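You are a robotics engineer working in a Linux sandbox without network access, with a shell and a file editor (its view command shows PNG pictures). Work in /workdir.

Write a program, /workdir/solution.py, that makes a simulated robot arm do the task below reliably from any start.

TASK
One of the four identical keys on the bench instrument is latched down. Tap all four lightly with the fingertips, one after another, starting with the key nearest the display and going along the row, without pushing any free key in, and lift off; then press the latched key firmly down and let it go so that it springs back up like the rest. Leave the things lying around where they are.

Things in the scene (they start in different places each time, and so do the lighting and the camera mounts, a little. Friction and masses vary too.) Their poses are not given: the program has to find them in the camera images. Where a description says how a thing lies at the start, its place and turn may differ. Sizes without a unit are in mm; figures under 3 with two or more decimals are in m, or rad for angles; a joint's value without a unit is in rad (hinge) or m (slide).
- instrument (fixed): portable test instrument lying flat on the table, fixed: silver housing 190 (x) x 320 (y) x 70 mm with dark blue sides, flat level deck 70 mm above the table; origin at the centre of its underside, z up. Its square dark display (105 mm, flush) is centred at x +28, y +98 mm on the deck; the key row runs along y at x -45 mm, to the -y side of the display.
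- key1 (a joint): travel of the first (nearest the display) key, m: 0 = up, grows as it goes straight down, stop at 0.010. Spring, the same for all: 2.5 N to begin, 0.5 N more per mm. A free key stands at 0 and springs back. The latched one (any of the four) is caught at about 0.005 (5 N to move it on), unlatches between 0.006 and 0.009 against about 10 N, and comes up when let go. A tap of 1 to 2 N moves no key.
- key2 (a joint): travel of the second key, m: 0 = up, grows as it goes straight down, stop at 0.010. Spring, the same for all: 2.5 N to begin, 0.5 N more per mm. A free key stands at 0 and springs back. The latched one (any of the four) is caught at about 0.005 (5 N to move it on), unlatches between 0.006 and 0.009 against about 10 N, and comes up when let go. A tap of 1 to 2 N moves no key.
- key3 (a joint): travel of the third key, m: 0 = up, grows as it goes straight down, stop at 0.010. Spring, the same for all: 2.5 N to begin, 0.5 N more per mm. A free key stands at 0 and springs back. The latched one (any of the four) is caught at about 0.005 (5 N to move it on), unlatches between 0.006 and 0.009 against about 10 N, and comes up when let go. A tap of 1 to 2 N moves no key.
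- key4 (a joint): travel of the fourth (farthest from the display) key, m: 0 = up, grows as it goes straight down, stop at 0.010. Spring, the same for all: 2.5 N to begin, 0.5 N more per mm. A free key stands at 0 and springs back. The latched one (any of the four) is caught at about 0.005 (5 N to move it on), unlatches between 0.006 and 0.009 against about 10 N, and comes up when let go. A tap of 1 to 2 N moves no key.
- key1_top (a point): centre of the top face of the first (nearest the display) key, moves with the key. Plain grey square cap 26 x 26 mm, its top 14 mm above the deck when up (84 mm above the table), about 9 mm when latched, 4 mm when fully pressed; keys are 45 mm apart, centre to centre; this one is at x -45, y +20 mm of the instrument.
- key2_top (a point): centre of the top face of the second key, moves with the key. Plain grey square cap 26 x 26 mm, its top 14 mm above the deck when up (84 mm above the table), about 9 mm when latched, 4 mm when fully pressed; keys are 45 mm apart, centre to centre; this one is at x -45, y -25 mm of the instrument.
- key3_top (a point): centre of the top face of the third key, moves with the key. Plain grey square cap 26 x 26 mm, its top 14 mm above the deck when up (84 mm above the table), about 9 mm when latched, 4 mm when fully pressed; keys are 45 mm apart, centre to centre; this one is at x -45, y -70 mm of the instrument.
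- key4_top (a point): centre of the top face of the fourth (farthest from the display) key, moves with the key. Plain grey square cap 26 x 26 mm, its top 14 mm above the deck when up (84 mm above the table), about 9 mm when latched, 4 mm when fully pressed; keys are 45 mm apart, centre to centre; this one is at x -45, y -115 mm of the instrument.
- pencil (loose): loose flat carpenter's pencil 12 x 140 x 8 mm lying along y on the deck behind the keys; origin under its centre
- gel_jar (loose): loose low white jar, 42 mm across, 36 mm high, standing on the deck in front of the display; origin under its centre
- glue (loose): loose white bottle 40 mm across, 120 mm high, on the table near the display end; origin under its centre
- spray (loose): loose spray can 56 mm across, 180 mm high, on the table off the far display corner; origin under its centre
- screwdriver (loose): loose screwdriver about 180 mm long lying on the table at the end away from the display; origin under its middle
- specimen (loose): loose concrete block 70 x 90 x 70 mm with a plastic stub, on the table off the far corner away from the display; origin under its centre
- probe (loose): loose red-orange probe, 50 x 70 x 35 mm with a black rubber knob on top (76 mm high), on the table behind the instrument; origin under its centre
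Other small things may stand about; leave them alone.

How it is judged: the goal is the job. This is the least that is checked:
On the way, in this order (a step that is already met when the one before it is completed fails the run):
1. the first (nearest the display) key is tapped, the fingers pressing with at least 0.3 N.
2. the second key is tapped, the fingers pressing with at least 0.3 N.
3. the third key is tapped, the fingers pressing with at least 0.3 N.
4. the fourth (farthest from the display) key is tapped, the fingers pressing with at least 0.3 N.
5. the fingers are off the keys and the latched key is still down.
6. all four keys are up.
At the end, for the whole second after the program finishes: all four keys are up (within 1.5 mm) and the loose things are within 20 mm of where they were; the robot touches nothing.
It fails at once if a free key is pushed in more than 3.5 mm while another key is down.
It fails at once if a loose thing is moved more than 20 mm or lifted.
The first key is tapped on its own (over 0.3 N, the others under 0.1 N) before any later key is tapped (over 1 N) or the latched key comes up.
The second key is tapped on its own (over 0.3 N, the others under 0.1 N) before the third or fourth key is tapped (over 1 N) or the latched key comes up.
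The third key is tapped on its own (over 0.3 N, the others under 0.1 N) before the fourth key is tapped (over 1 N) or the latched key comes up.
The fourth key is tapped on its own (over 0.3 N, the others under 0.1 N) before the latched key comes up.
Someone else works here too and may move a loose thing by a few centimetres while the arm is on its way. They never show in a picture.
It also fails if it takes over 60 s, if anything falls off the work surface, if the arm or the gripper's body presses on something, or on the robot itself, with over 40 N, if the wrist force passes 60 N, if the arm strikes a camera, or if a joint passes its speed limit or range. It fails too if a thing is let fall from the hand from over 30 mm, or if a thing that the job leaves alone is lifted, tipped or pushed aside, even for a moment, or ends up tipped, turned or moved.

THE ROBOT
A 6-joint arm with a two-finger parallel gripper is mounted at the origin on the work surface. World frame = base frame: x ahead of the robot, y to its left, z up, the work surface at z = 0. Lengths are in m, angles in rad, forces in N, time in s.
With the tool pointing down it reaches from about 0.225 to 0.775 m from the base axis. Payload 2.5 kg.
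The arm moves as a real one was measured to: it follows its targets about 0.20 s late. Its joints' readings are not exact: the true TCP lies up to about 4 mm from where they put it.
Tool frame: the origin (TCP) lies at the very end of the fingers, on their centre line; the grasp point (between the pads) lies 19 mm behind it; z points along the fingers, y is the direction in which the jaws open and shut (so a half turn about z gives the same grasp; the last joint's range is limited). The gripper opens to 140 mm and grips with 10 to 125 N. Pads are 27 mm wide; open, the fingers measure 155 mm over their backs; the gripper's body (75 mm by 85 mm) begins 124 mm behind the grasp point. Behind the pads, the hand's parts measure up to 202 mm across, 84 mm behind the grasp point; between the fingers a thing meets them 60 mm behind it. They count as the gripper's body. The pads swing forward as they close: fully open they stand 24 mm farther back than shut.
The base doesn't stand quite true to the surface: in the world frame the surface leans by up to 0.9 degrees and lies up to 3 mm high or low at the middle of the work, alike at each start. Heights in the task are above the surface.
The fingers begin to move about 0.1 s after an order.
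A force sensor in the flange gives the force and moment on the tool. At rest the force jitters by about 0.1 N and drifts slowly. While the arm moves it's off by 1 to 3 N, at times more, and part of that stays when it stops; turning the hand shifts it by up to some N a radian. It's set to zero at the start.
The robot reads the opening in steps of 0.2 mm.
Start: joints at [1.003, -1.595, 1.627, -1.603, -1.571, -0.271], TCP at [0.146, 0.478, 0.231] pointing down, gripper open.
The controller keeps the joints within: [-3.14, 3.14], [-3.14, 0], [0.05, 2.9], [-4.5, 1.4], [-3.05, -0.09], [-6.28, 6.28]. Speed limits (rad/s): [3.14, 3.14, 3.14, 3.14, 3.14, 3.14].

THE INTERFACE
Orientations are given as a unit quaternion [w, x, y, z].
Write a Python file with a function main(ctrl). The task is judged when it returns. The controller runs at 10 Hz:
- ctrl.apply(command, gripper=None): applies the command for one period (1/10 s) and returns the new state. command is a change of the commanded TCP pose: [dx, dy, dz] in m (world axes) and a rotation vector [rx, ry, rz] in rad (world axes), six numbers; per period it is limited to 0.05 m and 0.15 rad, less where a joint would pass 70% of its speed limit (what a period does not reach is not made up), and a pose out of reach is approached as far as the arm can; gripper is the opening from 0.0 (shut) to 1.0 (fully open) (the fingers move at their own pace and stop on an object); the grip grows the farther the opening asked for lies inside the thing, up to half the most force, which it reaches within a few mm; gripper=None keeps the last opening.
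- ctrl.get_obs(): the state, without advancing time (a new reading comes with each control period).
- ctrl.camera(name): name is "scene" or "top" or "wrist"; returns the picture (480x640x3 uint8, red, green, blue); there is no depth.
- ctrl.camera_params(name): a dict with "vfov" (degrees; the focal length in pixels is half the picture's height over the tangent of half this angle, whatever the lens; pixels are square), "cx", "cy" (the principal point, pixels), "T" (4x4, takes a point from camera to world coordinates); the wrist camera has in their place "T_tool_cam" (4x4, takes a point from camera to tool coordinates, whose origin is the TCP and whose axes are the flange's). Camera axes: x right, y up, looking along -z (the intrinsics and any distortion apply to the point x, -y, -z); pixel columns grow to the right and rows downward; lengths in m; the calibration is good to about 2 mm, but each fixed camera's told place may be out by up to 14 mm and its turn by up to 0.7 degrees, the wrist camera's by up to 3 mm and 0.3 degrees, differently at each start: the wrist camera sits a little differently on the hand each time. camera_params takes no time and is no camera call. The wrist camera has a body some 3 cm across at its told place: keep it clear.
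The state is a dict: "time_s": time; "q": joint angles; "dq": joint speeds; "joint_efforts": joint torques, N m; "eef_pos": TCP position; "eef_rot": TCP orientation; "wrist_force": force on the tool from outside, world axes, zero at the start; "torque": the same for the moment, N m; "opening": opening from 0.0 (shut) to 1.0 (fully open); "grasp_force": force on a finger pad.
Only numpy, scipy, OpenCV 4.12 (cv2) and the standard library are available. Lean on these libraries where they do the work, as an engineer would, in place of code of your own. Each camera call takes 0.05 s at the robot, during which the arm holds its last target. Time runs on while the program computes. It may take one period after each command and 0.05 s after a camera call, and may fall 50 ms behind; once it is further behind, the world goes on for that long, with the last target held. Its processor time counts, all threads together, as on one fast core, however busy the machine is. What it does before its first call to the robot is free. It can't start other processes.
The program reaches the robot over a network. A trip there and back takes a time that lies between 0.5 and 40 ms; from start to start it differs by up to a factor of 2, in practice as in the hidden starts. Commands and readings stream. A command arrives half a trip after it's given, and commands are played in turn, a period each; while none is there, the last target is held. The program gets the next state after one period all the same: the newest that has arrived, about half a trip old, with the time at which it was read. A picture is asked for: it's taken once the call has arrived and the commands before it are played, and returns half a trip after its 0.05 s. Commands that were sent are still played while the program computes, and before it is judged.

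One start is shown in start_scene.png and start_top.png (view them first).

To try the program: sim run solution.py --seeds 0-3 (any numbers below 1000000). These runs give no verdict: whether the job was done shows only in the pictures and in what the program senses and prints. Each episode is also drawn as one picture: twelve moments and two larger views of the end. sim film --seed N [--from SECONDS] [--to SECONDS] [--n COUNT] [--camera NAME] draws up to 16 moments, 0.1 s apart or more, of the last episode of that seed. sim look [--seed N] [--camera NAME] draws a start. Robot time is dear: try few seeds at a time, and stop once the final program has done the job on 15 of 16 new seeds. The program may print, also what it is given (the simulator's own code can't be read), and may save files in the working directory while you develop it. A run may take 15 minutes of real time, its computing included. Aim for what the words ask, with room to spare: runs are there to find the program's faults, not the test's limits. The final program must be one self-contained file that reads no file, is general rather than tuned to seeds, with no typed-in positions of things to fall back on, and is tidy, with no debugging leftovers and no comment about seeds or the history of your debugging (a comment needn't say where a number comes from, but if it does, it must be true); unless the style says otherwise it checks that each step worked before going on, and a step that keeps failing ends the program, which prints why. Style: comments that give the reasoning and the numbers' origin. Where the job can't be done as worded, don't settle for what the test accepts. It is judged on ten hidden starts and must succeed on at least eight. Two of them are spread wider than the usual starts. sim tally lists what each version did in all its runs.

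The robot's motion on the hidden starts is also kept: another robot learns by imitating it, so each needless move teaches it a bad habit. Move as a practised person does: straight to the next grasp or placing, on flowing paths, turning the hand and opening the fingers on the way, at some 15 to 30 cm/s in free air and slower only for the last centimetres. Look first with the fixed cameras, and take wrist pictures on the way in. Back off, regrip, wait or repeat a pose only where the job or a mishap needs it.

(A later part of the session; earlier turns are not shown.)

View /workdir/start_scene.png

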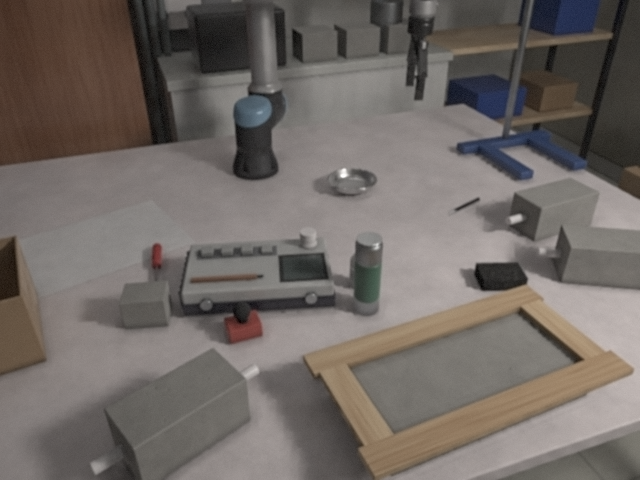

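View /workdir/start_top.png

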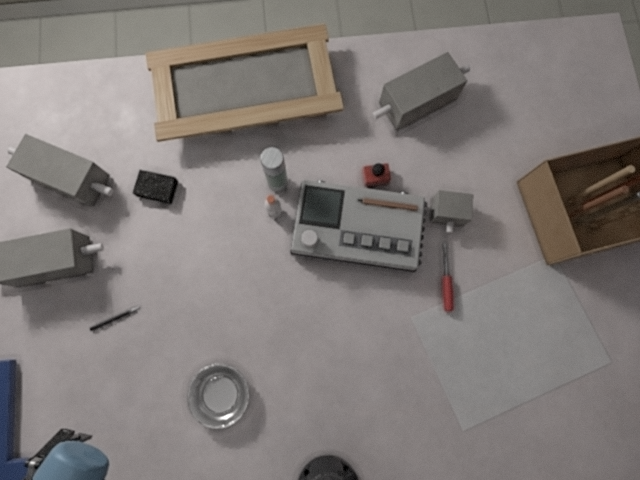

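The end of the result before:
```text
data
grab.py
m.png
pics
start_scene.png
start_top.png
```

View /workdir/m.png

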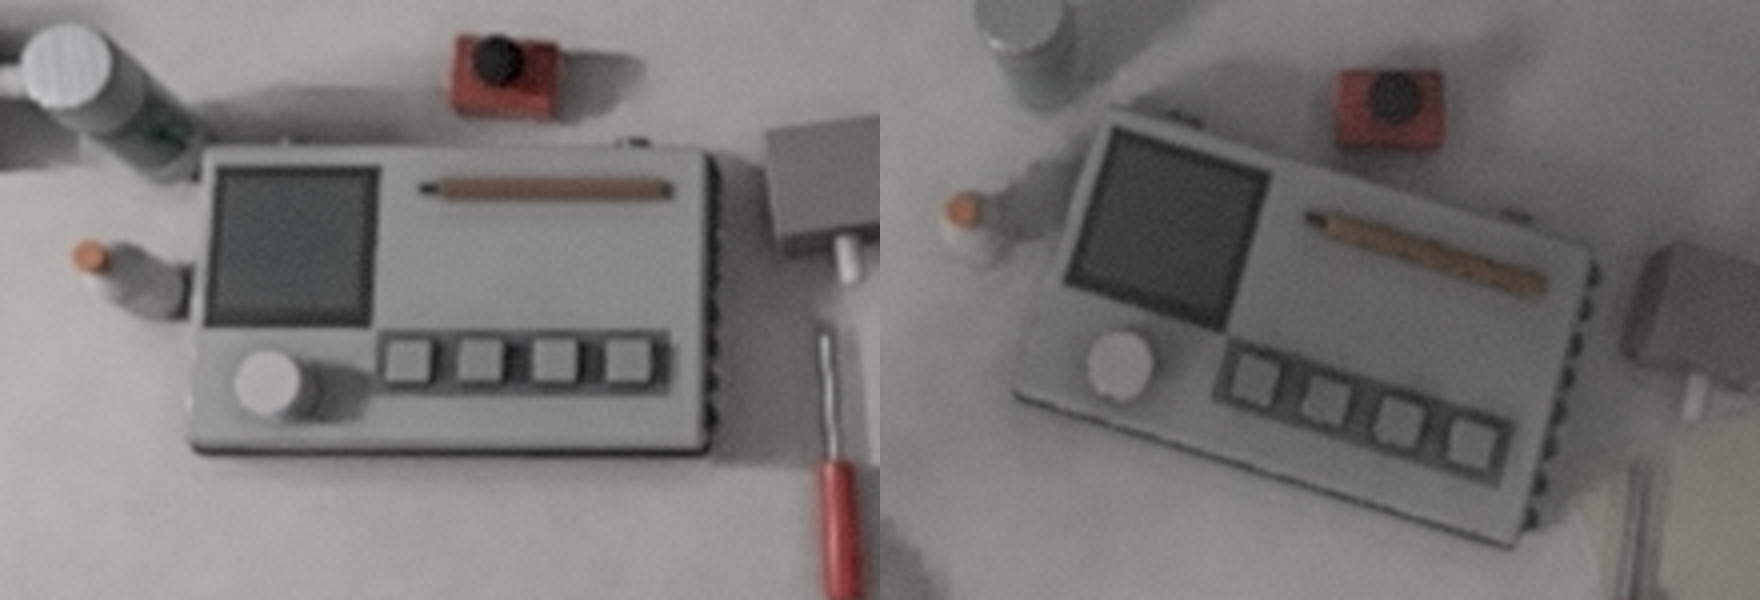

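```bash
cd /workdir; cat > vis.py <<'E'
import numpy as np, cv2
from scipy.spatial.transform import Rotation as Rot
KEY_Y=np.array([.020,-.025,-.070,-.115]); KEY_X=-.045
def project(P,T,p):
    c=(P-T[:3,3])@T[:3,:3]
    f=240/np.tan(np.radians(p['vfov'])/2)
    return np.stack([p['cx']+f*c[...,0]/-c[...,2],p['cy']+f*c[...,1]/c[...,2]],-1)
def rz(a): return Rot.from_euler('z',a).as_matrix()
def plan(g,T,p,o,yaw,shape,res):
    q=np.float32([[0,0],[40,0],[40,40],[0,40]])+np.float32([shape[0]//2,shape[1]//2])
    L=np.c_[(q-(np.array(shape)-1)/2)*res,np.zeros(4)]
    H=cv2.getPerspectiveTransform(q,np.float32(project(o+L@rz(yaw).T,T,p)))
    return cv2.warpPerspective(g,H,shape,flags=cv2.INTER_LINEAR|cv2.WARP_INVERSE_MAP,borderMode=cv2.BORDER_REPLICATE)
def templ(res):
    x,y=np.meshgrid(np.arange(180)-89.5,np.arange(312)-155.5)
    t=np.ones(x.shape,np.float32)
    t[(abs(x-28)<52.5)&(abs(y-98)<52.5)]=.4
    t[(abs(x+45)<20)&(abs(y+47.5)<90)]=.45
    for k in KEY_Y: t[(abs(x+45)<13)&(abs(y-k*1e3)<13)]=.95
    return cv2.resize(t,None,fx=.001/res,fy=.001/res,interpolation=cv2.INTER_AREA)
def search(g,T,p,o,yaws,shape,res):
    t=templ(res);best=(-1,)
    for a in yaws:
        r=cv2.matchTemplate(plan(g,T,p,o,a,shape,res),t,cv2.TM_CCOEFF_NORMED)
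        _,s,_,l=cv2.minMaxLoc(r)
        if s>best[0]:
            d=(np.array(l)-(np.array(r.shape[::-1])-1)/2)*res
            best=(s,o+rz(a)@np.r_[d,0],a)
    return best
def locate(img,p):
    g=cv2.cvtColor(img,cv2.COLOR_RGB2GRAY).astype(np.float32)
    s,o,a=search(cv2.GaussianBlur(g,(0,0),.8),p['T'],p,np.array([.52,0,.07]),np.radians(np.arange(-180,180,6)),(180,180),.006)
    s2,o,a=search(g,p['T'],p,o,a+np.radians(np.arange(-5,5.1,.5)),(110,176),.002)
    return s,s2,o,a
E
python3 -c "
from vis import *
import pickle,time
out=[]
for i in range(12):
    d=pickle.load(open('data/s%d.pkl'%i,'rb'));t=time.process_time()
    s,s2,o,a=locate(d['top'],d['top_p']);print(i,round(s,2),round(s2,2),o.round(3),np.degrees(a).round(1),round(time.process_time()-t,2))
    out.append(plan(d['top'],d['top_p']['T'],d['top_p'],o,a,(300,500),.001)[::-1,:,::-1])
cv2.imwrite('m.png',np.vstack([np.hstack(out[:6]),np.hstack(out[6:])]))
"
cat vis.py > probe.py; cat >> probe.py <<'E'
import pickle
def main(ctrl):
    p=ctrl.camera_params('top'); s,s2,o,a=locate(ctrl.camera('top'),p)
    ob=ctrl.get_obs(); st={'p':ob['eef_pos'].copy(),'R':Rot.from_quat(np.roll(ob['eef_rot'],-1))}
    log=[];pics=[]
    Rg=Rot.from_euler('z',a)*Rot.from_euler('x',np.pi)
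    def step(P,R=None):
        R=st['R'] if R is None else R
        ob=ctrl.apply(np.r_[P-st['p'],(R*st['R'].inv()).as_rotvec()],0.0); st['p']=P.copy();st['R']=R
        log.append((P.copy(),ob)); return ob
    def move(P,n,R=None):
        p0=st['p'];R0=st['R'];w=((R if R is not None else R0)*R0.inv()).as_rotvec()
        for i in range(1,n+1):
            u=i/n;u=u*u*(3-2*u); step(p0+(P-p0)*u,Rot.from_rotvec(w*u)*R0)
    def pic():
        b=ctrl.get_obs();im=ctrl.camera('wrist');pics.append((b,im,ctrl.get_obs(),len(log)))
    K=[o+rz(a)@np.array([KEY_X,y,.014]) for y in KEY_Y]; Z=np.array([0,0,1.])
    move(K[0]+Z*.146,28,Rg);pic();move(st['p'],5);pic()
    move(K[0]+Z*.08,6);pic();move(st['p'],5);pic()
    move(K[0]+Z*.04,5);move(st['p'],5);pic()
    for k,v in zip(K,[.0003,.0002,.0003,.0005]):
        move(k+Z*.012,7);move(st['p'],6);pic()
        f0=log[-1][1]['wrist_force'][2]
        for i in range(130):
            ob=step(st['p']-Z*v)
            if ob['wrist_force'][2]-f0>1.5: break
        move(st['p'],6)
        for i in range(14): step(st['p']+Z*.00015)
        move(k+Z*.012,4)
    pickle.dump((log,pics,ctrl.camera_params('wrist'),o,a),open('probe.pkl','wb'))
E
sim run probe.py --seeds 3
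```

View /workdir/m.png

```text
0 0.85 0.87 [ 0.568 -0.137  0.07 ] -46.5 0.14
1 0.81 0.82 [0.633 0.214 0.07 ] 23.0 0.14
2 0.85 0.87 [ 0.63 -0.07  0.07] -31.5 0.13
3 0.83 0.86 [ 0.51  -0.037  0.07 ] -8.0 0.13
4 0.79 0.84 [0.539 0.127 0.07 ] -8.5 0.14
5 0.81 0.82 [0.505 0.139 0.07 ] 6.0 0.13
6 0.83 0.82 [0.523 0.218 0.07 ] 6.0 0.1
7 0.78 0.84 [ 0.463 -0.094  0.07 ] -15.0 0.09
8 0.83 0.85 [0.584 0.11  0.07 ] -7.0 0.13
9 0.86 0.86 [ 0.51  -0.146  0.07 ] -17.5 0.13
10 0.84 0.87 [ 0.644 -0.043  0.07 ] -14.0 0.13
11 0.78 0.84 [0.557 0.008 0.07 ] -2.5 0.13
seed 3: ran (33.16 s)
  peaks (forces smoothed over 0.04 s; joint_speed as a share of its limit): {'wrist_N': 5.5, 'joint_speed': 0.26}
seed 3 drawn, picture: /workdir/pics/film_13_3.png
1 run
```

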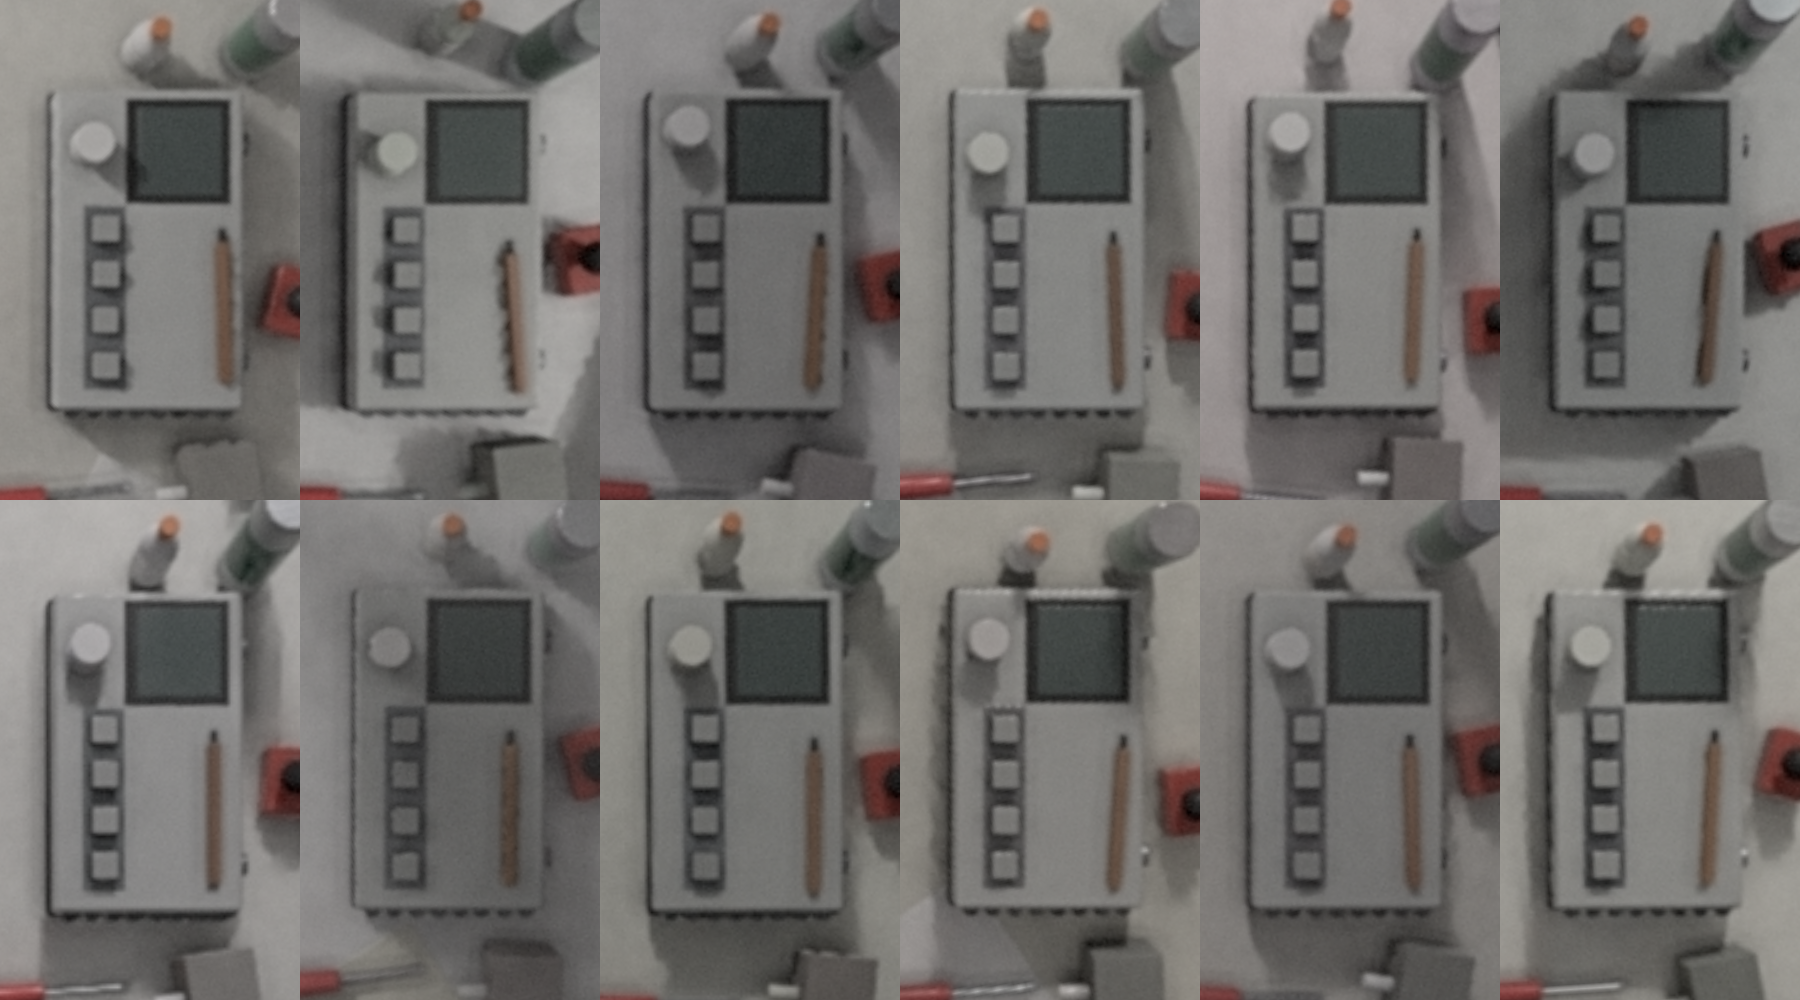

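```bash
cd /workdir; python3 -c "
from vis import *
import pickle
log,pics,wp,o,a=pickle.load(open('probe.pkl','rb'))
for b,im,c,n in pics: print(n,b['time_s'],c['time_s'],b['eef_pos'].round(4),c['eef_pos'].round(4),log[n][1]['time_s'])
I=[p[1][:,:,::-1] for p in pics]
cv2.imwrite('m.png',np.vstack([np.hstack(I[i:i+3]) for i in (0,3,6)]))
for i,(P,ob) in enumerate(log): print(i,'%.2f %.2f %.2f'%(ob['time_s'],P[2]*1e3,ob['eef_pos'][2]*1e3),((ob['eef_pos']-P)[:2]*1e3).round(1),ob['wrist_force'].round(2), round(ob['opening'],2) if i<30 else '')
"
```

View /workdir/m.png

```text
28 2.8583 2.925 [ 0.4625 -0.0021  0.2301] [ 0.4648 -0.0058  0.23  ] 3.025
33 3.425 3.4917 [ 0.4682 -0.011   0.23  ] [ 0.4682 -0.0111  0.23  ] 3.5917
39 4.0917 4.1583 [ 0.4684 -0.0111  0.1817] [ 0.4683 -0.0111  0.1747] 4.2583
44 4.6583 4.725 [ 0.4682 -0.0111  0.1641] [ 0.4682 -0.0111  0.1641] 4.825
54 5.725 5.7917 [ 0.4682 -0.0111  0.1241] [ 0.4682 -0.0111  0.1241] 5.8917
67 7.0917 7.1583 [ 0.4682 -0.0111  0.096 ] [ 0.4682 -0.0111  0.096 ] 7.2583
126 13.0583 13.125 [ 0.462  -0.0556  0.096 ] [ 0.4619 -0.0556  0.096 ] 13.225
196 20.125 20.1917 [ 0.4557 -0.1002  0.096 ] [ 0.4557 -0.1002  0.096 ] 20.2917
273 27.8917 27.95 [ 0.4494 -0.1447  0.096 ] [ 0.4494 -0.1447  0.096 ] 28.05
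0 0.16 231.19 231.18 [-1.1  1.7] [-0.21  0.4   0.15] 1.0
1 0.26 231.18 231.21 [-4.   6.2] [-0.36  0.67 -0.33] 0.86
2 0.36 231.16 231.16 [-7.7 11.7] [-0.39  0.26 -0.87] 0.68
3 0.46 231.13 231.15 [-11.4  17.4] [-0.77 -0.09 -0.42] 0.5
4 0.56 231.09 231.15 [-15.   22.9] [-0.57  0.29  0.18] 0.32
5 0.66 231.05 231.21 [-18.1  28. ] [-0.37  0.74 -0.15] 0.14
6 0.76 231.01 231.23 [-21.   32.6] [-0.68  0.21 -0.37] 0.0
7 0.86 230.96 231.24 [-23.4  36.7] [ 0.09  1.15 -0.55] 0.0
8 0.96 230.90 231.24 [-25.6  40.3] [-0.08  0.29 -0.41] 0.0
9 1.06 230.85 231.20 [-27.4  43.3] [ 0.15  0.44 -1.24] 0.0
10 1.16 230.79 231.19 [-28.8  45.9] [ 0.41  0.2  -0.66] 0.0
11 1.26 230.72 231.07 [-30.  48.] [ 0.18 -0.99 -0.45] 0.0
12 1.36 230.66 231.02 [-30.9  49.6] [ 0.04 -1.33  0.48] 0.0
13 1.46 230.60 230.87 [-31.4  50.6] [ 1.14 -0.89 -0.2 ] 0.0
14 1.56 230.53 230.79 [-31.7  51.2] [-0.03 -1.62 -0.74] 0.0
15 1.66 230.47 230.70 [-31.6  51.2] [-0.02 -0.44  0.13] 0.0
16 1.76 230.41 230.62 [-31.3  50.8] [ 0.63 -1.64  0.52] 0.0
17 1.86 230.35 230.50 [-30.6  49.7] [ 0.41 -2.28 -0.07] 0.0
18 1.96 230.29 230.49 [-29.6  48.1] [ 1.28 -2.5  -0.5 ] 0.0
19 2.06 230.24 230.44 [-28.4  46. ] [-0.36 -1.35  0.03] 0.0
20 2.16 230.19 230.39 [-26.8  43.2] [-0.07 -1.89 -0.33] 0.0
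21 2.26 230.14 230.36 [-24.8  39.9] [ 1.41 -1.86 -0.72] 0.0
22 2.36 230.10 230.37 [-22.5  36.1] [ 0.82 -1.8  -0.65] 0.0
23 2.46 230.07 230.31 [-19.9  31.7] [-0.   -2.38  0.51] 0.0
24 2.56 230.04 230.28 [-16.8  26.8] [ 0.08 -2.22 -0.04] 0.0
25 2.66 230.02 230.17 [-13.5  21.4] [ 0.9  -2.5  -1.02] 0.0
26 2.76 230.00 230.08 [-9.8 15.5] [ 0.51 -2.43  0.13] 0.0
27 2.86 230.00 230.05 [-5.7  9. ] [ 0.66 -2.88 -0.25] 0.0
28 3.02 230.00 230.01 [-1.4  2.1] [ 0.24 -2.76 -0.26] 0.0
29 3.12 230.00 229.99 [-0.5  0.8] [-0.   -2.18 -0.34] 0.0
30 3.23 230.00 229.99 [-0.2  0.3] [ 0.32 -2.51 -0.07] 
31 3.33 230.00 230.00 [-0.1  0.1] [ 0.15 -2.29 -0.41] 
32 3.42 230.00 230.03 [-0.  0.] [ 0.11 -2.31 -0.56] 
33 3.59 225.11 229.87 [ 0. -0.] [ 0.14 -2.47 -0.04] 
34 3.69 212.89 227.51 [ 0.1 -0. ] [-0.   -2.19  0.49] 
35 3.79 197.00 220.73 [ 0.3 -0.1] [ 0.51 -2.11  0.65] 
36 3.89 181.11 209.23 [ 0.3 -0.1] [ 0.23 -2.1   0.49] 
37 3.99 168.89 195.14 [ 0.3 -0.1] [ 0.64 -2.78 -0.08] 
38 4.09 164.00 181.65 [ 0.2 -0. ] [ 0.1  -2.34 -0.2 ] 
39 4.26 164.00 168.28 [-0.1  0. ] [ 0.41 -2.4  -0.56] 
40 4.36 164.00 165.62 [-0.  0.] [ 0.14 -2.93 -0.24] 
41 4.46 164.00 164.57 [-0.  0.] [-0.41 -2.53  0.01] 
42 4.56 164.00 164.25 [0. 0.] [-0.13 -2.43 -0.1 ] 
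43 4.66 164.00 164.09 [-0.  0.] [-0.15 -2.42  0.2 ] 
44 4.83 159.84 163.90 [0. 0.] [-0.16 -2.26  0.53] 
45 4.92 149.92 161.98 [ 0.1 -0. ] [ 0.26 -2.34  0.1 ] 
46 5.03 138.08 156.36 [ 0.2 -0. ] [ 0.72 -2.54  0.17] 
47 5.12 128.16 147.50 [ 0.2 -0. ] [ 0.61 -2.51  0.  ] 
48 5.22 124.00 137.74 [0.1 0. ] [ 0.15 -3.05 -0.5 ] 
49 5.33 124.00 130.32 [ 0. -0.] [ 0.52 -2.69 -0.5 ] 
50 5.42 124.00 126.50 [-0. -0.] [ 0.13 -2.3  -0.21] 
51 5.53 124.00 124.90 [-0.1  0. ] [ 0.57 -2.48 -0.31] 
52 5.62 124.00 124.34 [-0.  0.] [ 0.5  -2.48 -0.23] 
53 5.72 124.00 124.12 [-0.  0.] [ 0.68 -2.85  0.13] 
54 5.89 122.45 123.98 [0. 0.] [ 0.42 -2.15 -0.03] 
55 5.99 118.45 123.24 [ 0. -0.] [ 0.15 -2.18  0.15] 
56 6.09 112.98 121.01 [ 0.1 -0. ] [ 0.17 -2.29  0.3 ] 
57 6.19 107.02 117.07 [0. 0.] [ 0.56 -2.42  0.47] 
58 6.29 101.55 112.08 [ 0. -0.] [ 0.22 -2.24  0.11] 
59 6.39 97.55 106.72 [0. 0.] [ 0.24 -2.16 -0.38] 
60 6.49 96.00 101.98 [0. 0.] [ 0.21 -2.49 -0.25] 
61 6.59 96.00 98.68 [-0.  0.] [ 0.44 -2.21  0.12] 
62 6.69 96.00 97.07 [-0.  0.] [ 0.   -2.08 -0.12] 
63 6.79 96.00 96.40 [-0.  0.] [ 0.23 -2.16  0.06] 
64 6.89 96.00 96.17 [-0.  0.] [ 0.24 -2.47  0.  ] 
65 6.99 96.00 96.07 [-0.  0.] [ 0.2  -2.51 -0.  ] 
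66 7.09 96.00 96.02 [-0.  0.] [ 0.21 -2.53  0.11] 
67 7.26 95.70 96.02 [0. 0.] [ 0.12 -2.46 -0.06] 
68 7.36 95.40 95.87 [-0. -0.] [-0.1  -2.34 -0.28] 
69 7.46 95.10 95.64 [0. 0.] [-0.21 -2.44 -0.14] 
70 7.56 94.80 95.39 [0. 0.] [ 0.07 -2.43 -0.1 ] 
71 7.66 94.50 95.07 [-0.  0.] [ 0.14 -2.51 -0.04] 
72 7.76 94.20 94.80 [0. 0.] [ 0.08 -2.44  0.08] 
73 7.86 93.90 94.51 [0. 0.] [ 0.03 -2.39  0.04] 
74 7.96 93.60 94.18 [-0. -0.] [ 0.19 -2.57 -0.03] 
75 8.06 93.30 93.88 [-0.  0.] [ 0.35 -2.44  0.07] 
76 8.16 93.00 93.58 [-0.  0.] [ 0.14 -2.44 -0.3 ] 
77 8.26 92.70 93.29 [-0. -0.] [-0.23 -2.3   0.07] 
78 8.36 92.40 92.98 [-0. -0.] [ 0.13 -2.49 -0.06] 
79 8.46 92.10 92.69 [-0.  0.] [ 0.   -2.56  0.06] 
80 8.56 91.80 92.41 [0. 0.] [ 0.34 -2.36 -0.44] 
81 8.66 91.50 92.09 [-0.  0.] [ 0.16 -2.23 -0.24] 
82 8.76 91.20 91.78 [-0.  0.] [ 0.16 -2.18 -0.2 ] 
83 8.86 90.90 91.50 [0. 0.] [ 0.29 -2.45 -0.3 ] 
84 8.96 90.60 91.20 [-0.  0.] [ 0.27 -2.26 -0.17] 
85 9.06 90.30 90.89 [0. 0.] [ 0.07 -2.19 -0.24] 
86 9.16 90.00 90.62 [ 0. -0.] [ 0.28 -2.27 -0.19] 
87 9.26 89.70 90.30 [-0.  0.] [ 0.02 -2.22  0.05] 
88 9.36 89.40 90.01 [ 0. -0.] [-0.45 -2.23  1.93] 
89 9.46 89.40 89.81 [ 0. -0.] [-1.07 -2.12  2.35] 
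90 9.56 89.40 89.64 [ 0. -0.] [-0.85 -2.36  2.56] 
91 9.66 89.40 89.56 [0. 0.] [-0.83 -2.05  2.49] 
92 9.76 89.40 89.51 [0. 0.] [-0.81 -2.05  2.57] 
93 9.86 89.40 89.52 [0. 0.] [-1.26 -2.05  2.47] 
94 9.96 89.40 89.53 [ 0. -0.] [-1.05 -2.07  2.46] 
95 10.06 89.55 89.52 [-0.  0.] [-1.06 -2.06  2.54] 
96 10.16 89.70 89.61 [ 0. -0.] [-0.77 -2.    2.42] 
97 10.26 89.85 89.68 [0. 0.] [-0.86 -2.42  2.55] 
98 10.36 90.00 89.82 [0. 0.] [-0.82 -2.41  2.32] 
99 10.46 90.15 89.96 [-0. -0.] [-1.11 -2.27  2.29] 
100 10.56 90.30 90.05 [-0.  0.] [-0.13 -2.15  0.03] 
101 10.66 90.45 90.17 [0. 0.] [ 0.   -2.46 -0.06] 
102 10.76 90.60 90.33 [0. 0.] [-0.01 -2.34 -0.37] 
103 10.86 90.75 90.46 [-0.  0.] [ 0.18 -2.34 -0.31] 
104 10.96 90.90 90.65 [ 0. -0.] [-0.1  -2.35 -0.09] 
105 11.06 91.05 90.72 [-0.  0.] [-0.15 -2.29 -0.11] 
106 11.16 91.20 90.94 [0. 0.] [ 0.14 -2.34 -0.31] 
107 11.26 91.35 91.08 [-0.  0.] [ 0.16 -2.45 -0.29] 
108 11.36 91.50 91.20 [-0.  0.] [ 0.04 -2.38 -0.42] 
109 11.46 92.20 91.38 [-0.  0.] [ 0.09 -2.56 -0.57] 
110 11.56 93.75 91.79 [-0.  0.] [ 0.06 -2.38 -0.73] 
111 11.66 95.30 92.71 [-0.  0.] [ 0.13 -2.38 -0.35] 
112 11.76 96.00 93.97 [-0.  0.] [ 0.09 -2.43 -0.66] 
113 11.86 96.00 95.05 [0.3 2.4] [ 0.25 -2.3  -0.78] 
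114 11.96 96.00 95.64 [1.1 7.6] [ 0.43 -1.57 -0.72] 
115 12.06 96.00 95.87 [ 1.8 12.7] [ 0.19 -1.93 -0.3 ] 
116 12.16 96.00 95.98 [ 2.3 16. ] [ 0.36 -2.06 -0.49] 
117 12.26 96.00 95.98 [ 2.4 16.8] [ 0.36 -2.03  0.43] 
118 12.36 96.00 96.02 [ 2.2 14.6] [ 0.42 -2.3  -0.31] 
119 12.46 96.00 96.01 [1.5 9.5] [ 0.17 -2.68 -0.67] 
120 12.56 96.00 96.03 [0.7 4.3] [ 0.51 -2.47 -0.21] 
121 12.66 96.00 96.00 [0.3 1.7] [ 0.24 -2.48 -0.46] 
122 12.76 96.00 96.00 [0.1 0.6] [-0.12 -2.3  -0.33] 
123 12.86 96.00 96.03 [0.  0.2] [ 0.1  -2.23 -0.4 ] 
124 12.96 96.00 96.02 [0.  0.1] [ 0.12 -2.15 -0.28] 
125 13.06 96.00 96.00 [0. 0.] [ 0.02 -2.2  -0.58] 
126 13.22 95.80 96.00 [-0.  0.] [ 0.06 -2.07 -0.21] 
127 13.32 95.60 95.92 [0. 0.] [-0.04 -1.84 -0.29] 
128 13.43 95.40 95.77 [-0.  0.] [-0.17 -2.04 -0.23] 
129 13.53 95.20 95.58 [-0.  0.] [ 0.27 -2.15 -0.4 ] 
130 13.62 95.00 95.40 [0. 0.] [ 0.25 -2.26 -0.4 ] 
131 13.72 94.80 95.23 [-0.  0.] [ 0.1  -1.92 -0.32] 
132 13.82 94.60 95.01 [0. 0.] [ 0.15 -2.42 -0.21] 
133 13.93 94.40 94.77 [-0.  0.] [ 0.26 -1.99 -0.42] 
134 14.03 94.20 94.58 [-0. -0.] [ 0.   -2.28 -0.16] 
135 14.12 94.00 94.43 [0. 0.] [ 0.18 -1.95 -0.24] 
136 14.22 93.80 94.22 [-0. -0.] [ 0.31 -2.17 -0.12] 
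137 14.32 93.60 94.01 [0. 0.] [ 0.07 -2.07 -0.3 ] 
138 14.43 93.40 93.79 [-0.  0.] [ 0.4  -2.06 -0.25] 
139 14.53 93.20 93.63 [ 0. -0.] [ 0.36 -1.96 -0.5 ] 
140 14.62 93.00 93.41 [-0.  0.] [ 0.06 -2.2  -0.25] 
141 14.72 92.80 93.20 [-0.  0.] [-0.15 -2.11 -0.28] 
142 14.82 92.60 93.01 [-0.  0.] [-0.01 -2.   -0.14] 
143 14.93 92.40 92.81 [0. 0.] [-0.12 -2.28 -0.25] 
144 15.03 92.20 92.62 [-0.  0.] [-0.21 -2.23 -0.43] 
145 15.12 92.00 92.39 [-0. -0.] [-0.07 -2.57 -0.27] 
146 15.22 91.80 92.18 [-0.  0.] [-0.1  -2.3  -0.06] 
147 15.32 91.60 91.99 [-0.  0.] [-0.1  -2.27  0.03] 
148 15.43 91.40 91.79 [-0. -0.] [ 0.18 -2.21 -0.12] 
149 15.53 91.20 91.58 [-0.  0.] [ 0.2  -2.37 -0.19] 
150 15.62 91.00 91.38 [-0. -0.] [ 0.33 -2.38  0.03] 
151 15.72 90.80 91.20 [-0.  0.] [ 0.26 -2.48 -0.27] 
152 15.82 90.60 90.99 [-0.  0.] [ 0.52 -2.65  0.01] 
153 15.93 90.40 90.79 [-0.  0.] [ 0.41 -2.46 -0.02] 
154 16.02 90.20 90.62 [ 0. -0.] [ 0.08 -2.67 -0.16] 
155 16.12 90.00 90.39 [-0.  0.] [ 0.5  -2.62 -0.1 ] 
156 16.23 89.80 90.20 [-0. -0.] [ 0.21 -2.49 -0.02] 
157 16.32 89.60 89.98 [-0.  0.] [ 0.01 -2.41  0.05] 
158 16.43 89.40 89.86 [ 0. -0.] [-0.75 -2.37  2.18] 
159 16.52 89.40 89.68 [-0.  0.] [-0.65 -2.22  2.31] 
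160 16.62 89.40 89.60 [ 0. -0.] [-0.72 -2.27  2.48] 
161 16.73 89.40 89.51 [-0.  0.] [-0.82 -2.16  2.48] 
162 16.82 89.40 89.51 [-0. -0.] [-0.8  -2.23  2.39] 
163 16.93 89.40 89.51 [0. 0.] [-0.88 -2.    2.33] 
164 17.02 89.40 89.49 [0. 0.] [-0.62 -2.2   2.28] 
165 17.12 89.55 89.52 [ 0. -0.] [-0.84 -2.48  2.41] 
166 17.23 89.70 89.58 [ 0. -0.] [-0.84 -2.12  2.41] 
167 17.32 89.85 89.72 [ 0. -0.] [-0.55 -2.32  2.28] 
168 17.43 90.00 89.84 [0. 0.] [-0.94 -2.15  2.37] 
169 17.52 90.15 89.92 [ 0. -0.] [ 0.12 -2.3  -0.16] 
170 17.62 90.30 90.00 [-0.  0.] [ 0.04 -2.61 -0.27] 
171 17.73 90.45 90.16 [-0.  0.] [ 0.32 -2.4  -0.07] 
172 17.82 90.60 90.31 [-0.  0.] [ 0.15 -2.12 -0.46] 
173 17.93 90.75 90.44 [-0. -0.] [ 0.46 -2.05 -0.04] 
174 18.02 90.90 90.59 [-0.1  0. ] [ 0.38 -2.34 -0.14] 
175 18.12 91.05 90.77 [0. 0.] [ 0.1  -2.33 -0.16] 
176 18.23 91.20 90.90 [-0.  0.] [ 0.56 -2.37  0.09] 
177 18.32 91.35 91.06 [-0.  0.] [ 0.45 -2.35 -0.  ] 
178 18.43 91.50 91.22 [-0.  0.] [ 0.36 -2.59 -0.07] 
179 18.52 92.20 91.39 [-0.  0.] [ 0.53 -2.34 -0.06] 
180 18.62 93.75 91.78 [-0.  0.] [ 0.54 -2.37 -0.32] 
181 18.73 95.30 92.69 [-0.  0.] [ 0.59 -2.14 -0.54] 
182 18.82 96.00 93.93 [-0.1  0. ] [ 0.42 -2.34 -0.47] 
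183 18.93 96.00 95.03 [0.3 2.4] [ 0.37 -2.05 -0.27] 
184 19.02 96.00 95.64 [1.1 7.6] [ 0.57 -2.19 -0.24] 
185 19.12 96.00 95.89 [ 1.8 12.7] [ 0.16 -1.78 -0.36] 
186 19.23 96.00 95.93 [ 2.3 16.1] [-0.24 -2.3  -0.36] 
187 19.32 96.00 96.01 [ 2.5 16.8] [ 0.41 -2.24 -0.26] 
188 19.43 96.00 96.01 [ 2.2 14.6] [-0.18 -2.59  0.02] 
189 19.52 96.00 96.03 [1.5 9.5] [ 0.85 -2.83 -0.41] 
190 19.62 96.00 95.99 [0.6 4.3] [ 0.26 -2.6  -0.43] 
191 19.73 96.00 96.00 [0.2 1.7] [ 0.37 -2.19 -0.05] 
192 19.82 96.00 96.01 [0.1 0.6] [ 0.55 -2.21 -0.29] 
193 19.93 96.00 96.03 [0.  0.2] [ 0.42 -1.93  0.11] 
194 20.02 96.00 96.02 [0.  0.1] [ 0.46 -1.77 -0.01] 
195 20.12 96.00 96.00 [-0.  0.] [ 0.41 -1.86 -0.22] 
196 20.29 95.70 95.98 [-0.  0.] [ 0.25 -1.87 -0.15] 
197 20.39 95.40 95.89 [0. 0.] [ 0.27 -2.12 -0.17] 
198 20.49 95.10 95.65 [-0. -0.] [ 0.43 -2.03 -0.09] 
199 20.59 94.80 95.37 [-0.  0.] [ 0.57 -1.98 -0.23] 
200 20.69 94.50 95.09 [0. 0.] [ 0.37 -2.1  -0.25] 
201 20.79 94.20 94.80 [-0.  0.] [ 0.28 -2.27 -0.35] 
202 20.89 93.90 94.53 [0. 0.] [ 0.3  -2.25 -0.1 ] 
203 20.99 93.60 94.21 [-0. -0.] [ 0.19 -2.08 -0.13] 
204 21.09 93.30 93.85 [-0.  0.] [ 0.13 -2.53 -0.35] 
205 21.19 93.00 93.60 [ 0. -0.] [ 0.4  -1.87 -0.27] 
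206 21.29 92.70 93.31 [0. 0.] [ 0.06 -2.44  0.03] 
207 21.39 92.40 93.02 [-0.  0.] [ 0.42 -2.4   0.06] 
208 21.49 92.10 92.70 [-0.  0.] [ 0.42 -2.29  0.12] 
209 21.59 91.80 92.40 [0. 0.] [ 0.12 -2.38 -0.09] 
210 21.69 91.50 92.09 [-0.  0.] [ 0.32 -2.22  0.07] 
211 21.79 91.20 91.78 [-0. -0.] [ 0.37 -2.26  0.13] 
212 21.89 90.90 91.50 [-0. -0.] [ 0.55 -2.43  0.04] 
213 21.99 90.60 91.19 [-0.  0.] [ 0.31 -2.17 -0.17] 
214 22.09 90.30 90.89 [-0.  0.] [ 0.2  -2.4  -0.21] 
215 22.19 90.00 90.56 [-0.  0.] [ 0.19 -2.27  0.13] 
216 22.29 89.70 90.29 [0. 0.] [ 0.12 -2.39  0.24] 
217 22.39 89.40 90.01 [-0.  0.] [ 0.2  -2.28 -0.02] 
218 22.49 89.10 89.68 [-0.  0.] [ 0.07 -2.29 -0.05] 
219 22.59 88.80 89.37 [-0.  0.] [ 0.29 -2.38  0.3 ] 
220 22.69 88.50 89.09 [-0. -0.] [ 0.17 -2.41  0.26] 
221 22.79 88.20 88.74 [-0.  0.] [ 0.32 -2.2   0.22] 
222 22.89 87.90 88.48 [-0.  0.] [ 0.17 -2.11  0.16] 
223 22.99 87.60 88.18 [-0.  0.] [ 0.36 -2.29  0.06] 
224 23.09 87.30 87.91 [ 0. -0.] [ 0.53 -2.43  0.04] 
225 23.19 87.00 87.58 [-0.  0.] [ 0.48 -2.16 -0.2 ] 
226 23.29 86.70 87.29 [-0. -0.] [ 0.38 -2.11  0.02] 
227 23.39 86.40 87.01 [0. 0.] [ 0.62 -2.35  0.13] 
228 23.49 86.10 86.67 [-0.  0.] [ 0.42 -2.33  0.05] 
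229 23.59 85.80 86.39 [-0. -0.] [ 0.43 -2.24 -0.28] 
230 23.69 85.50 86.11 [0. 0.] [ 0.27 -2.41 -0.06] 
231 23.79 85.20 85.78 [-0. -0.] [ 0.2  -2.15 -0.14] 
232 23.89 84.90 85.50 [0. 0.] [ 0.51 -1.95 -0.06] 
233 23.99 84.60 85.18 [0. 0.] [ 0.18 -2.24  0.22] 
234 24.09 84.30 84.88 [-0.  0.] [ 0.25 -2.3   0.11] 
235 24.19 84.00 84.69 [ 0. -0.] [-1.33 -1.39  4.6 ] 
236 24.29 84.00 84.48 [ 0. -0.] [-1.95 -1.33  4.84] 
237 24.39 84.00 84.30 [-0. -0.] [-1.57 -1.14  4.91] 
238 24.49 84.00 84.27 [-0. -0.] [-1.93 -1.28  5.2 ] 
239 24.59 84.00 84.23 [ 0. -0.] [-1.74 -1.45  5.19] 
240 24.69 84.00 84.26 [ 0. -0.] [-1.82 -1.16  5.03] 
241 24.79 84.00 84.23 [ 0. -0.] [-2.06 -1.4   5.14] 
242 24.89 84.15 84.22 [ 0. -0.] [-1.88 -1.37  4.84] 
243 24.99 84.30 84.27 [0. 0.] [-1.96 -1.16  4.82] 
244 25.09 84.45 84.40 [ 0. -0.] [-1.72 -1.34  5.01] 
245 25.19 84.60 84.54 [ 0. -0.] [-1.81 -1.22  4.68] 
246 25.29 84.75 84.64 [-0.  0.] [-1.34 -1.03  4.86] 
247 25.39 84.90 84.76 [-0.  0.] [-0.68 -1.68  2.14] 
248 25.49 85.05 84.78 [-0.  0.] [ 0.16 -2.1   0.19] 
249 25.59 85.20 84.92 [-0.  0.] [ 0.08 -2.15  0.01] 
250 25.69 85.35 85.05 [-0.  0.] [ 0.34 -2.4   0.08] 
251 25.79 85.50 85.23 [ 0. -0.] [ 0.21 -2.15  0.22] 
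252 25.89 85.65 85.36 [-0.  0.] [ 0.11 -2.04 -0.03] 
253 25.99 85.80 85.53 [-0. -0.] [ 0.22 -1.98 -0.37] 
254 26.09 85.95 85.64 [-0. -0.] [ 0.13 -1.99 -0.5 ] 
255 26.19 86.10 85.82 [-0.  0.] [ 0.04 -2.25 -0.16] 
256 26.29 87.65 86.02 [-0.  0.] [ 0.17 -2.07 -0.42] 
257 26.39 91.05 86.78 [-0.1  0. ] [ 0.43 -2.41 -0.67] 
258 26.49 94.45 88.74 [-0.1  0. ] [ 0.31 -2.26 -0.5 ] 
259 26.59 96.00 91.52 [-0.  0.] [ 0.43 -2.43 -0.3 ] 
260 26.69 96.00 93.92 [0.4 2.4] [ 0.48 -2.04 -0.41] 
261 26.79 96.00 95.19 [1.1 7.6] [ 0.2  -2.27 -0.61] 
262 26.89 96.00 95.68 [ 1.8 12.8] [ 0.74 -1.89 -0.29] 
263 26.99 96.00 95.90 [ 2.3 16. ] [ 0.85 -2.02 -0.4 ] 
264 27.09 96.00 96.00 [ 2.4 16.7] [ 0.24 -2.13 -0.58] 
265 27.19 96.00 96.00 [ 2.1 14.7] [-0.03 -2.42 -0.6 ] 
266 27.29 96.00 96.04 [1.4 9.5] [ 0.07 -2.17 -0.46] 
267 27.39 96.00 95.99 [0.6 4.3] [ 0.14 -1.96 -0.27] 
268 27.49 96.00 95.98 [0.2 1.7] [ 0.21 -2.15 -0.39] 
269 27.59 96.00 96.02 [0.1 0.6] [ 0.43 -2.39 -0.81] 
270 27.69 96.00 96.01 [0.  0.2] [ 0.26 -2.21 -0.49] 
271 27.79 96.00 96.00 [-0.   0.1] [ 0.23 -2.33 -0.35] 
272 27.89 96.00 96.00 [-0.   0.1] [ 0.18 -2.29 -0.48] 
273 28.05 95.50 95.96 [-0.  0.] [ 0.11 -2.31 -0.57] 
274 28.15 95.00 95.80 [-0. -0.] [ 0.27 -2.33 -0.44] 
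275 28.25 94.50 95.40 [-0.  0.] [ 0.42 -2.69 -0.45] 
276 28.35 94.00 94.94 [-0.  0.] [ 0.49 -2.43 -0.21] 
277 28.45 93.50 94.48 [-0.  0.] [ 0.43 -2.2  -0.44] 
278 28.55 93.00 94.00 [-0. -0.] [ 0.31 -2.17 -0.27] 
279 28.65 92.50 93.46 [-0.  0.] [ 0.32 -2.41 -0.52] 
280 28.75 92.00 92.98 [-0. -0.] [ 0.64 -2.22 -0.25] 
281 28.85 91.50 92.46 [-0.  0.] [ 0.33 -2.35 -0.01] 
282 28.95 91.00 91.99 [-0.  0.] [ 0.47 -2.56 -0.07] 
283 29.05 90.50 91.49 [-0.  0.] [ 0.27 -2.16 -0.27] 
284 29.15 90.00 90.96 [-0.1  0. ] [ 0.24 -2.19 -0.24] 
285 29.25 89.50 90.48 [-0.  0.] [ 0.22 -1.94 -0.09] 
286 29.35 89.00 89.97 [-0.  0.] [ 0.28 -2.34 -0.16] 
287 29.45 88.50 89.51 [0. 0.] [-0.39 -1.69  2.47] 
288 29.55 88.50 89.10 [-0.  0.] [-0.41 -1.98  2.4 ] 
289 29.65 88.50 88.82 [-0. -0.] [-0.44 -1.91  2.5 ] 
290 29.75 88.50 88.68 [-0.  0.] [-0.26 -1.7   2.97] 
291 29.85 88.50 88.67 [ 0. -0.] [-0.44 -1.55  2.91] 
292 29.95 88.50 88.64 [0. 0.] [-0.54 -1.65  2.77] 
293 30.05 88.50 88.66 [ 0. -0.] [-0.61 -1.91  2.8 ] 
294 30.15 88.65 88.65 [ 0. -0.] [-0.71 -1.61  2.84] 
295 30.25 88.80 88.69 [-0. -0.] [-0.62 -1.62  2.84] 
296 30.35 88.95 88.80 [-0. -0.] [-0.54 -1.83  2.87] 
297 30.45 89.10 88.94 [-0. -0.] [-0.45 -1.94  2.63] 
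298 30.55 89.25 89.07 [-0.  0.] [-0.38 -2.14  2.36] 
299 30.65 89.40 89.23 [ 0. -0.] [-0.57 -1.73  2.54] 
300 30.75 89.55 89.38 [ 0. -0.] [-0.36 -1.76  2.41] 
301 30.85 89.70 89.50 [-0. -0.] [-0.54 -2.03  2.19] 
302 30.95 89.85 89.65 [-0. -0.] [ 0.04 -1.8   1.01] 
303 31.05 90.00 89.73 [-0. -0.] [ 0.43 -2.3  -0.01] 
304 31.15 90.15 89.83 [-0.  0.] [ 0.56 -2.26 -0.09] 
305 31.25 90.30 90.04 [0. 0.] [ 0.24 -2.25 -0.11] 
306 31.35 90.45 90.18 [-0. -0.] [ 0.22 -2.43 -0.32] 
307 31.45 90.60 90.31 [-0.  0.] [ 0.58 -2.52 -0.15] 
308 31.55 91.44 90.49 [-0.  0.] [ 0.5  -2.02 -0.29] 
309 31.65 93.30 90.93 [-0.  0.] [ 0.13 -2.27 -0.16] 
310 31.75 95.16 92.02 [-0.  0.] [ 0.54 -2.58 -0.41] 
311 31.85 96.00 93.57 [-0.  0.] [ 0.3  -2.43 -0.59]
```

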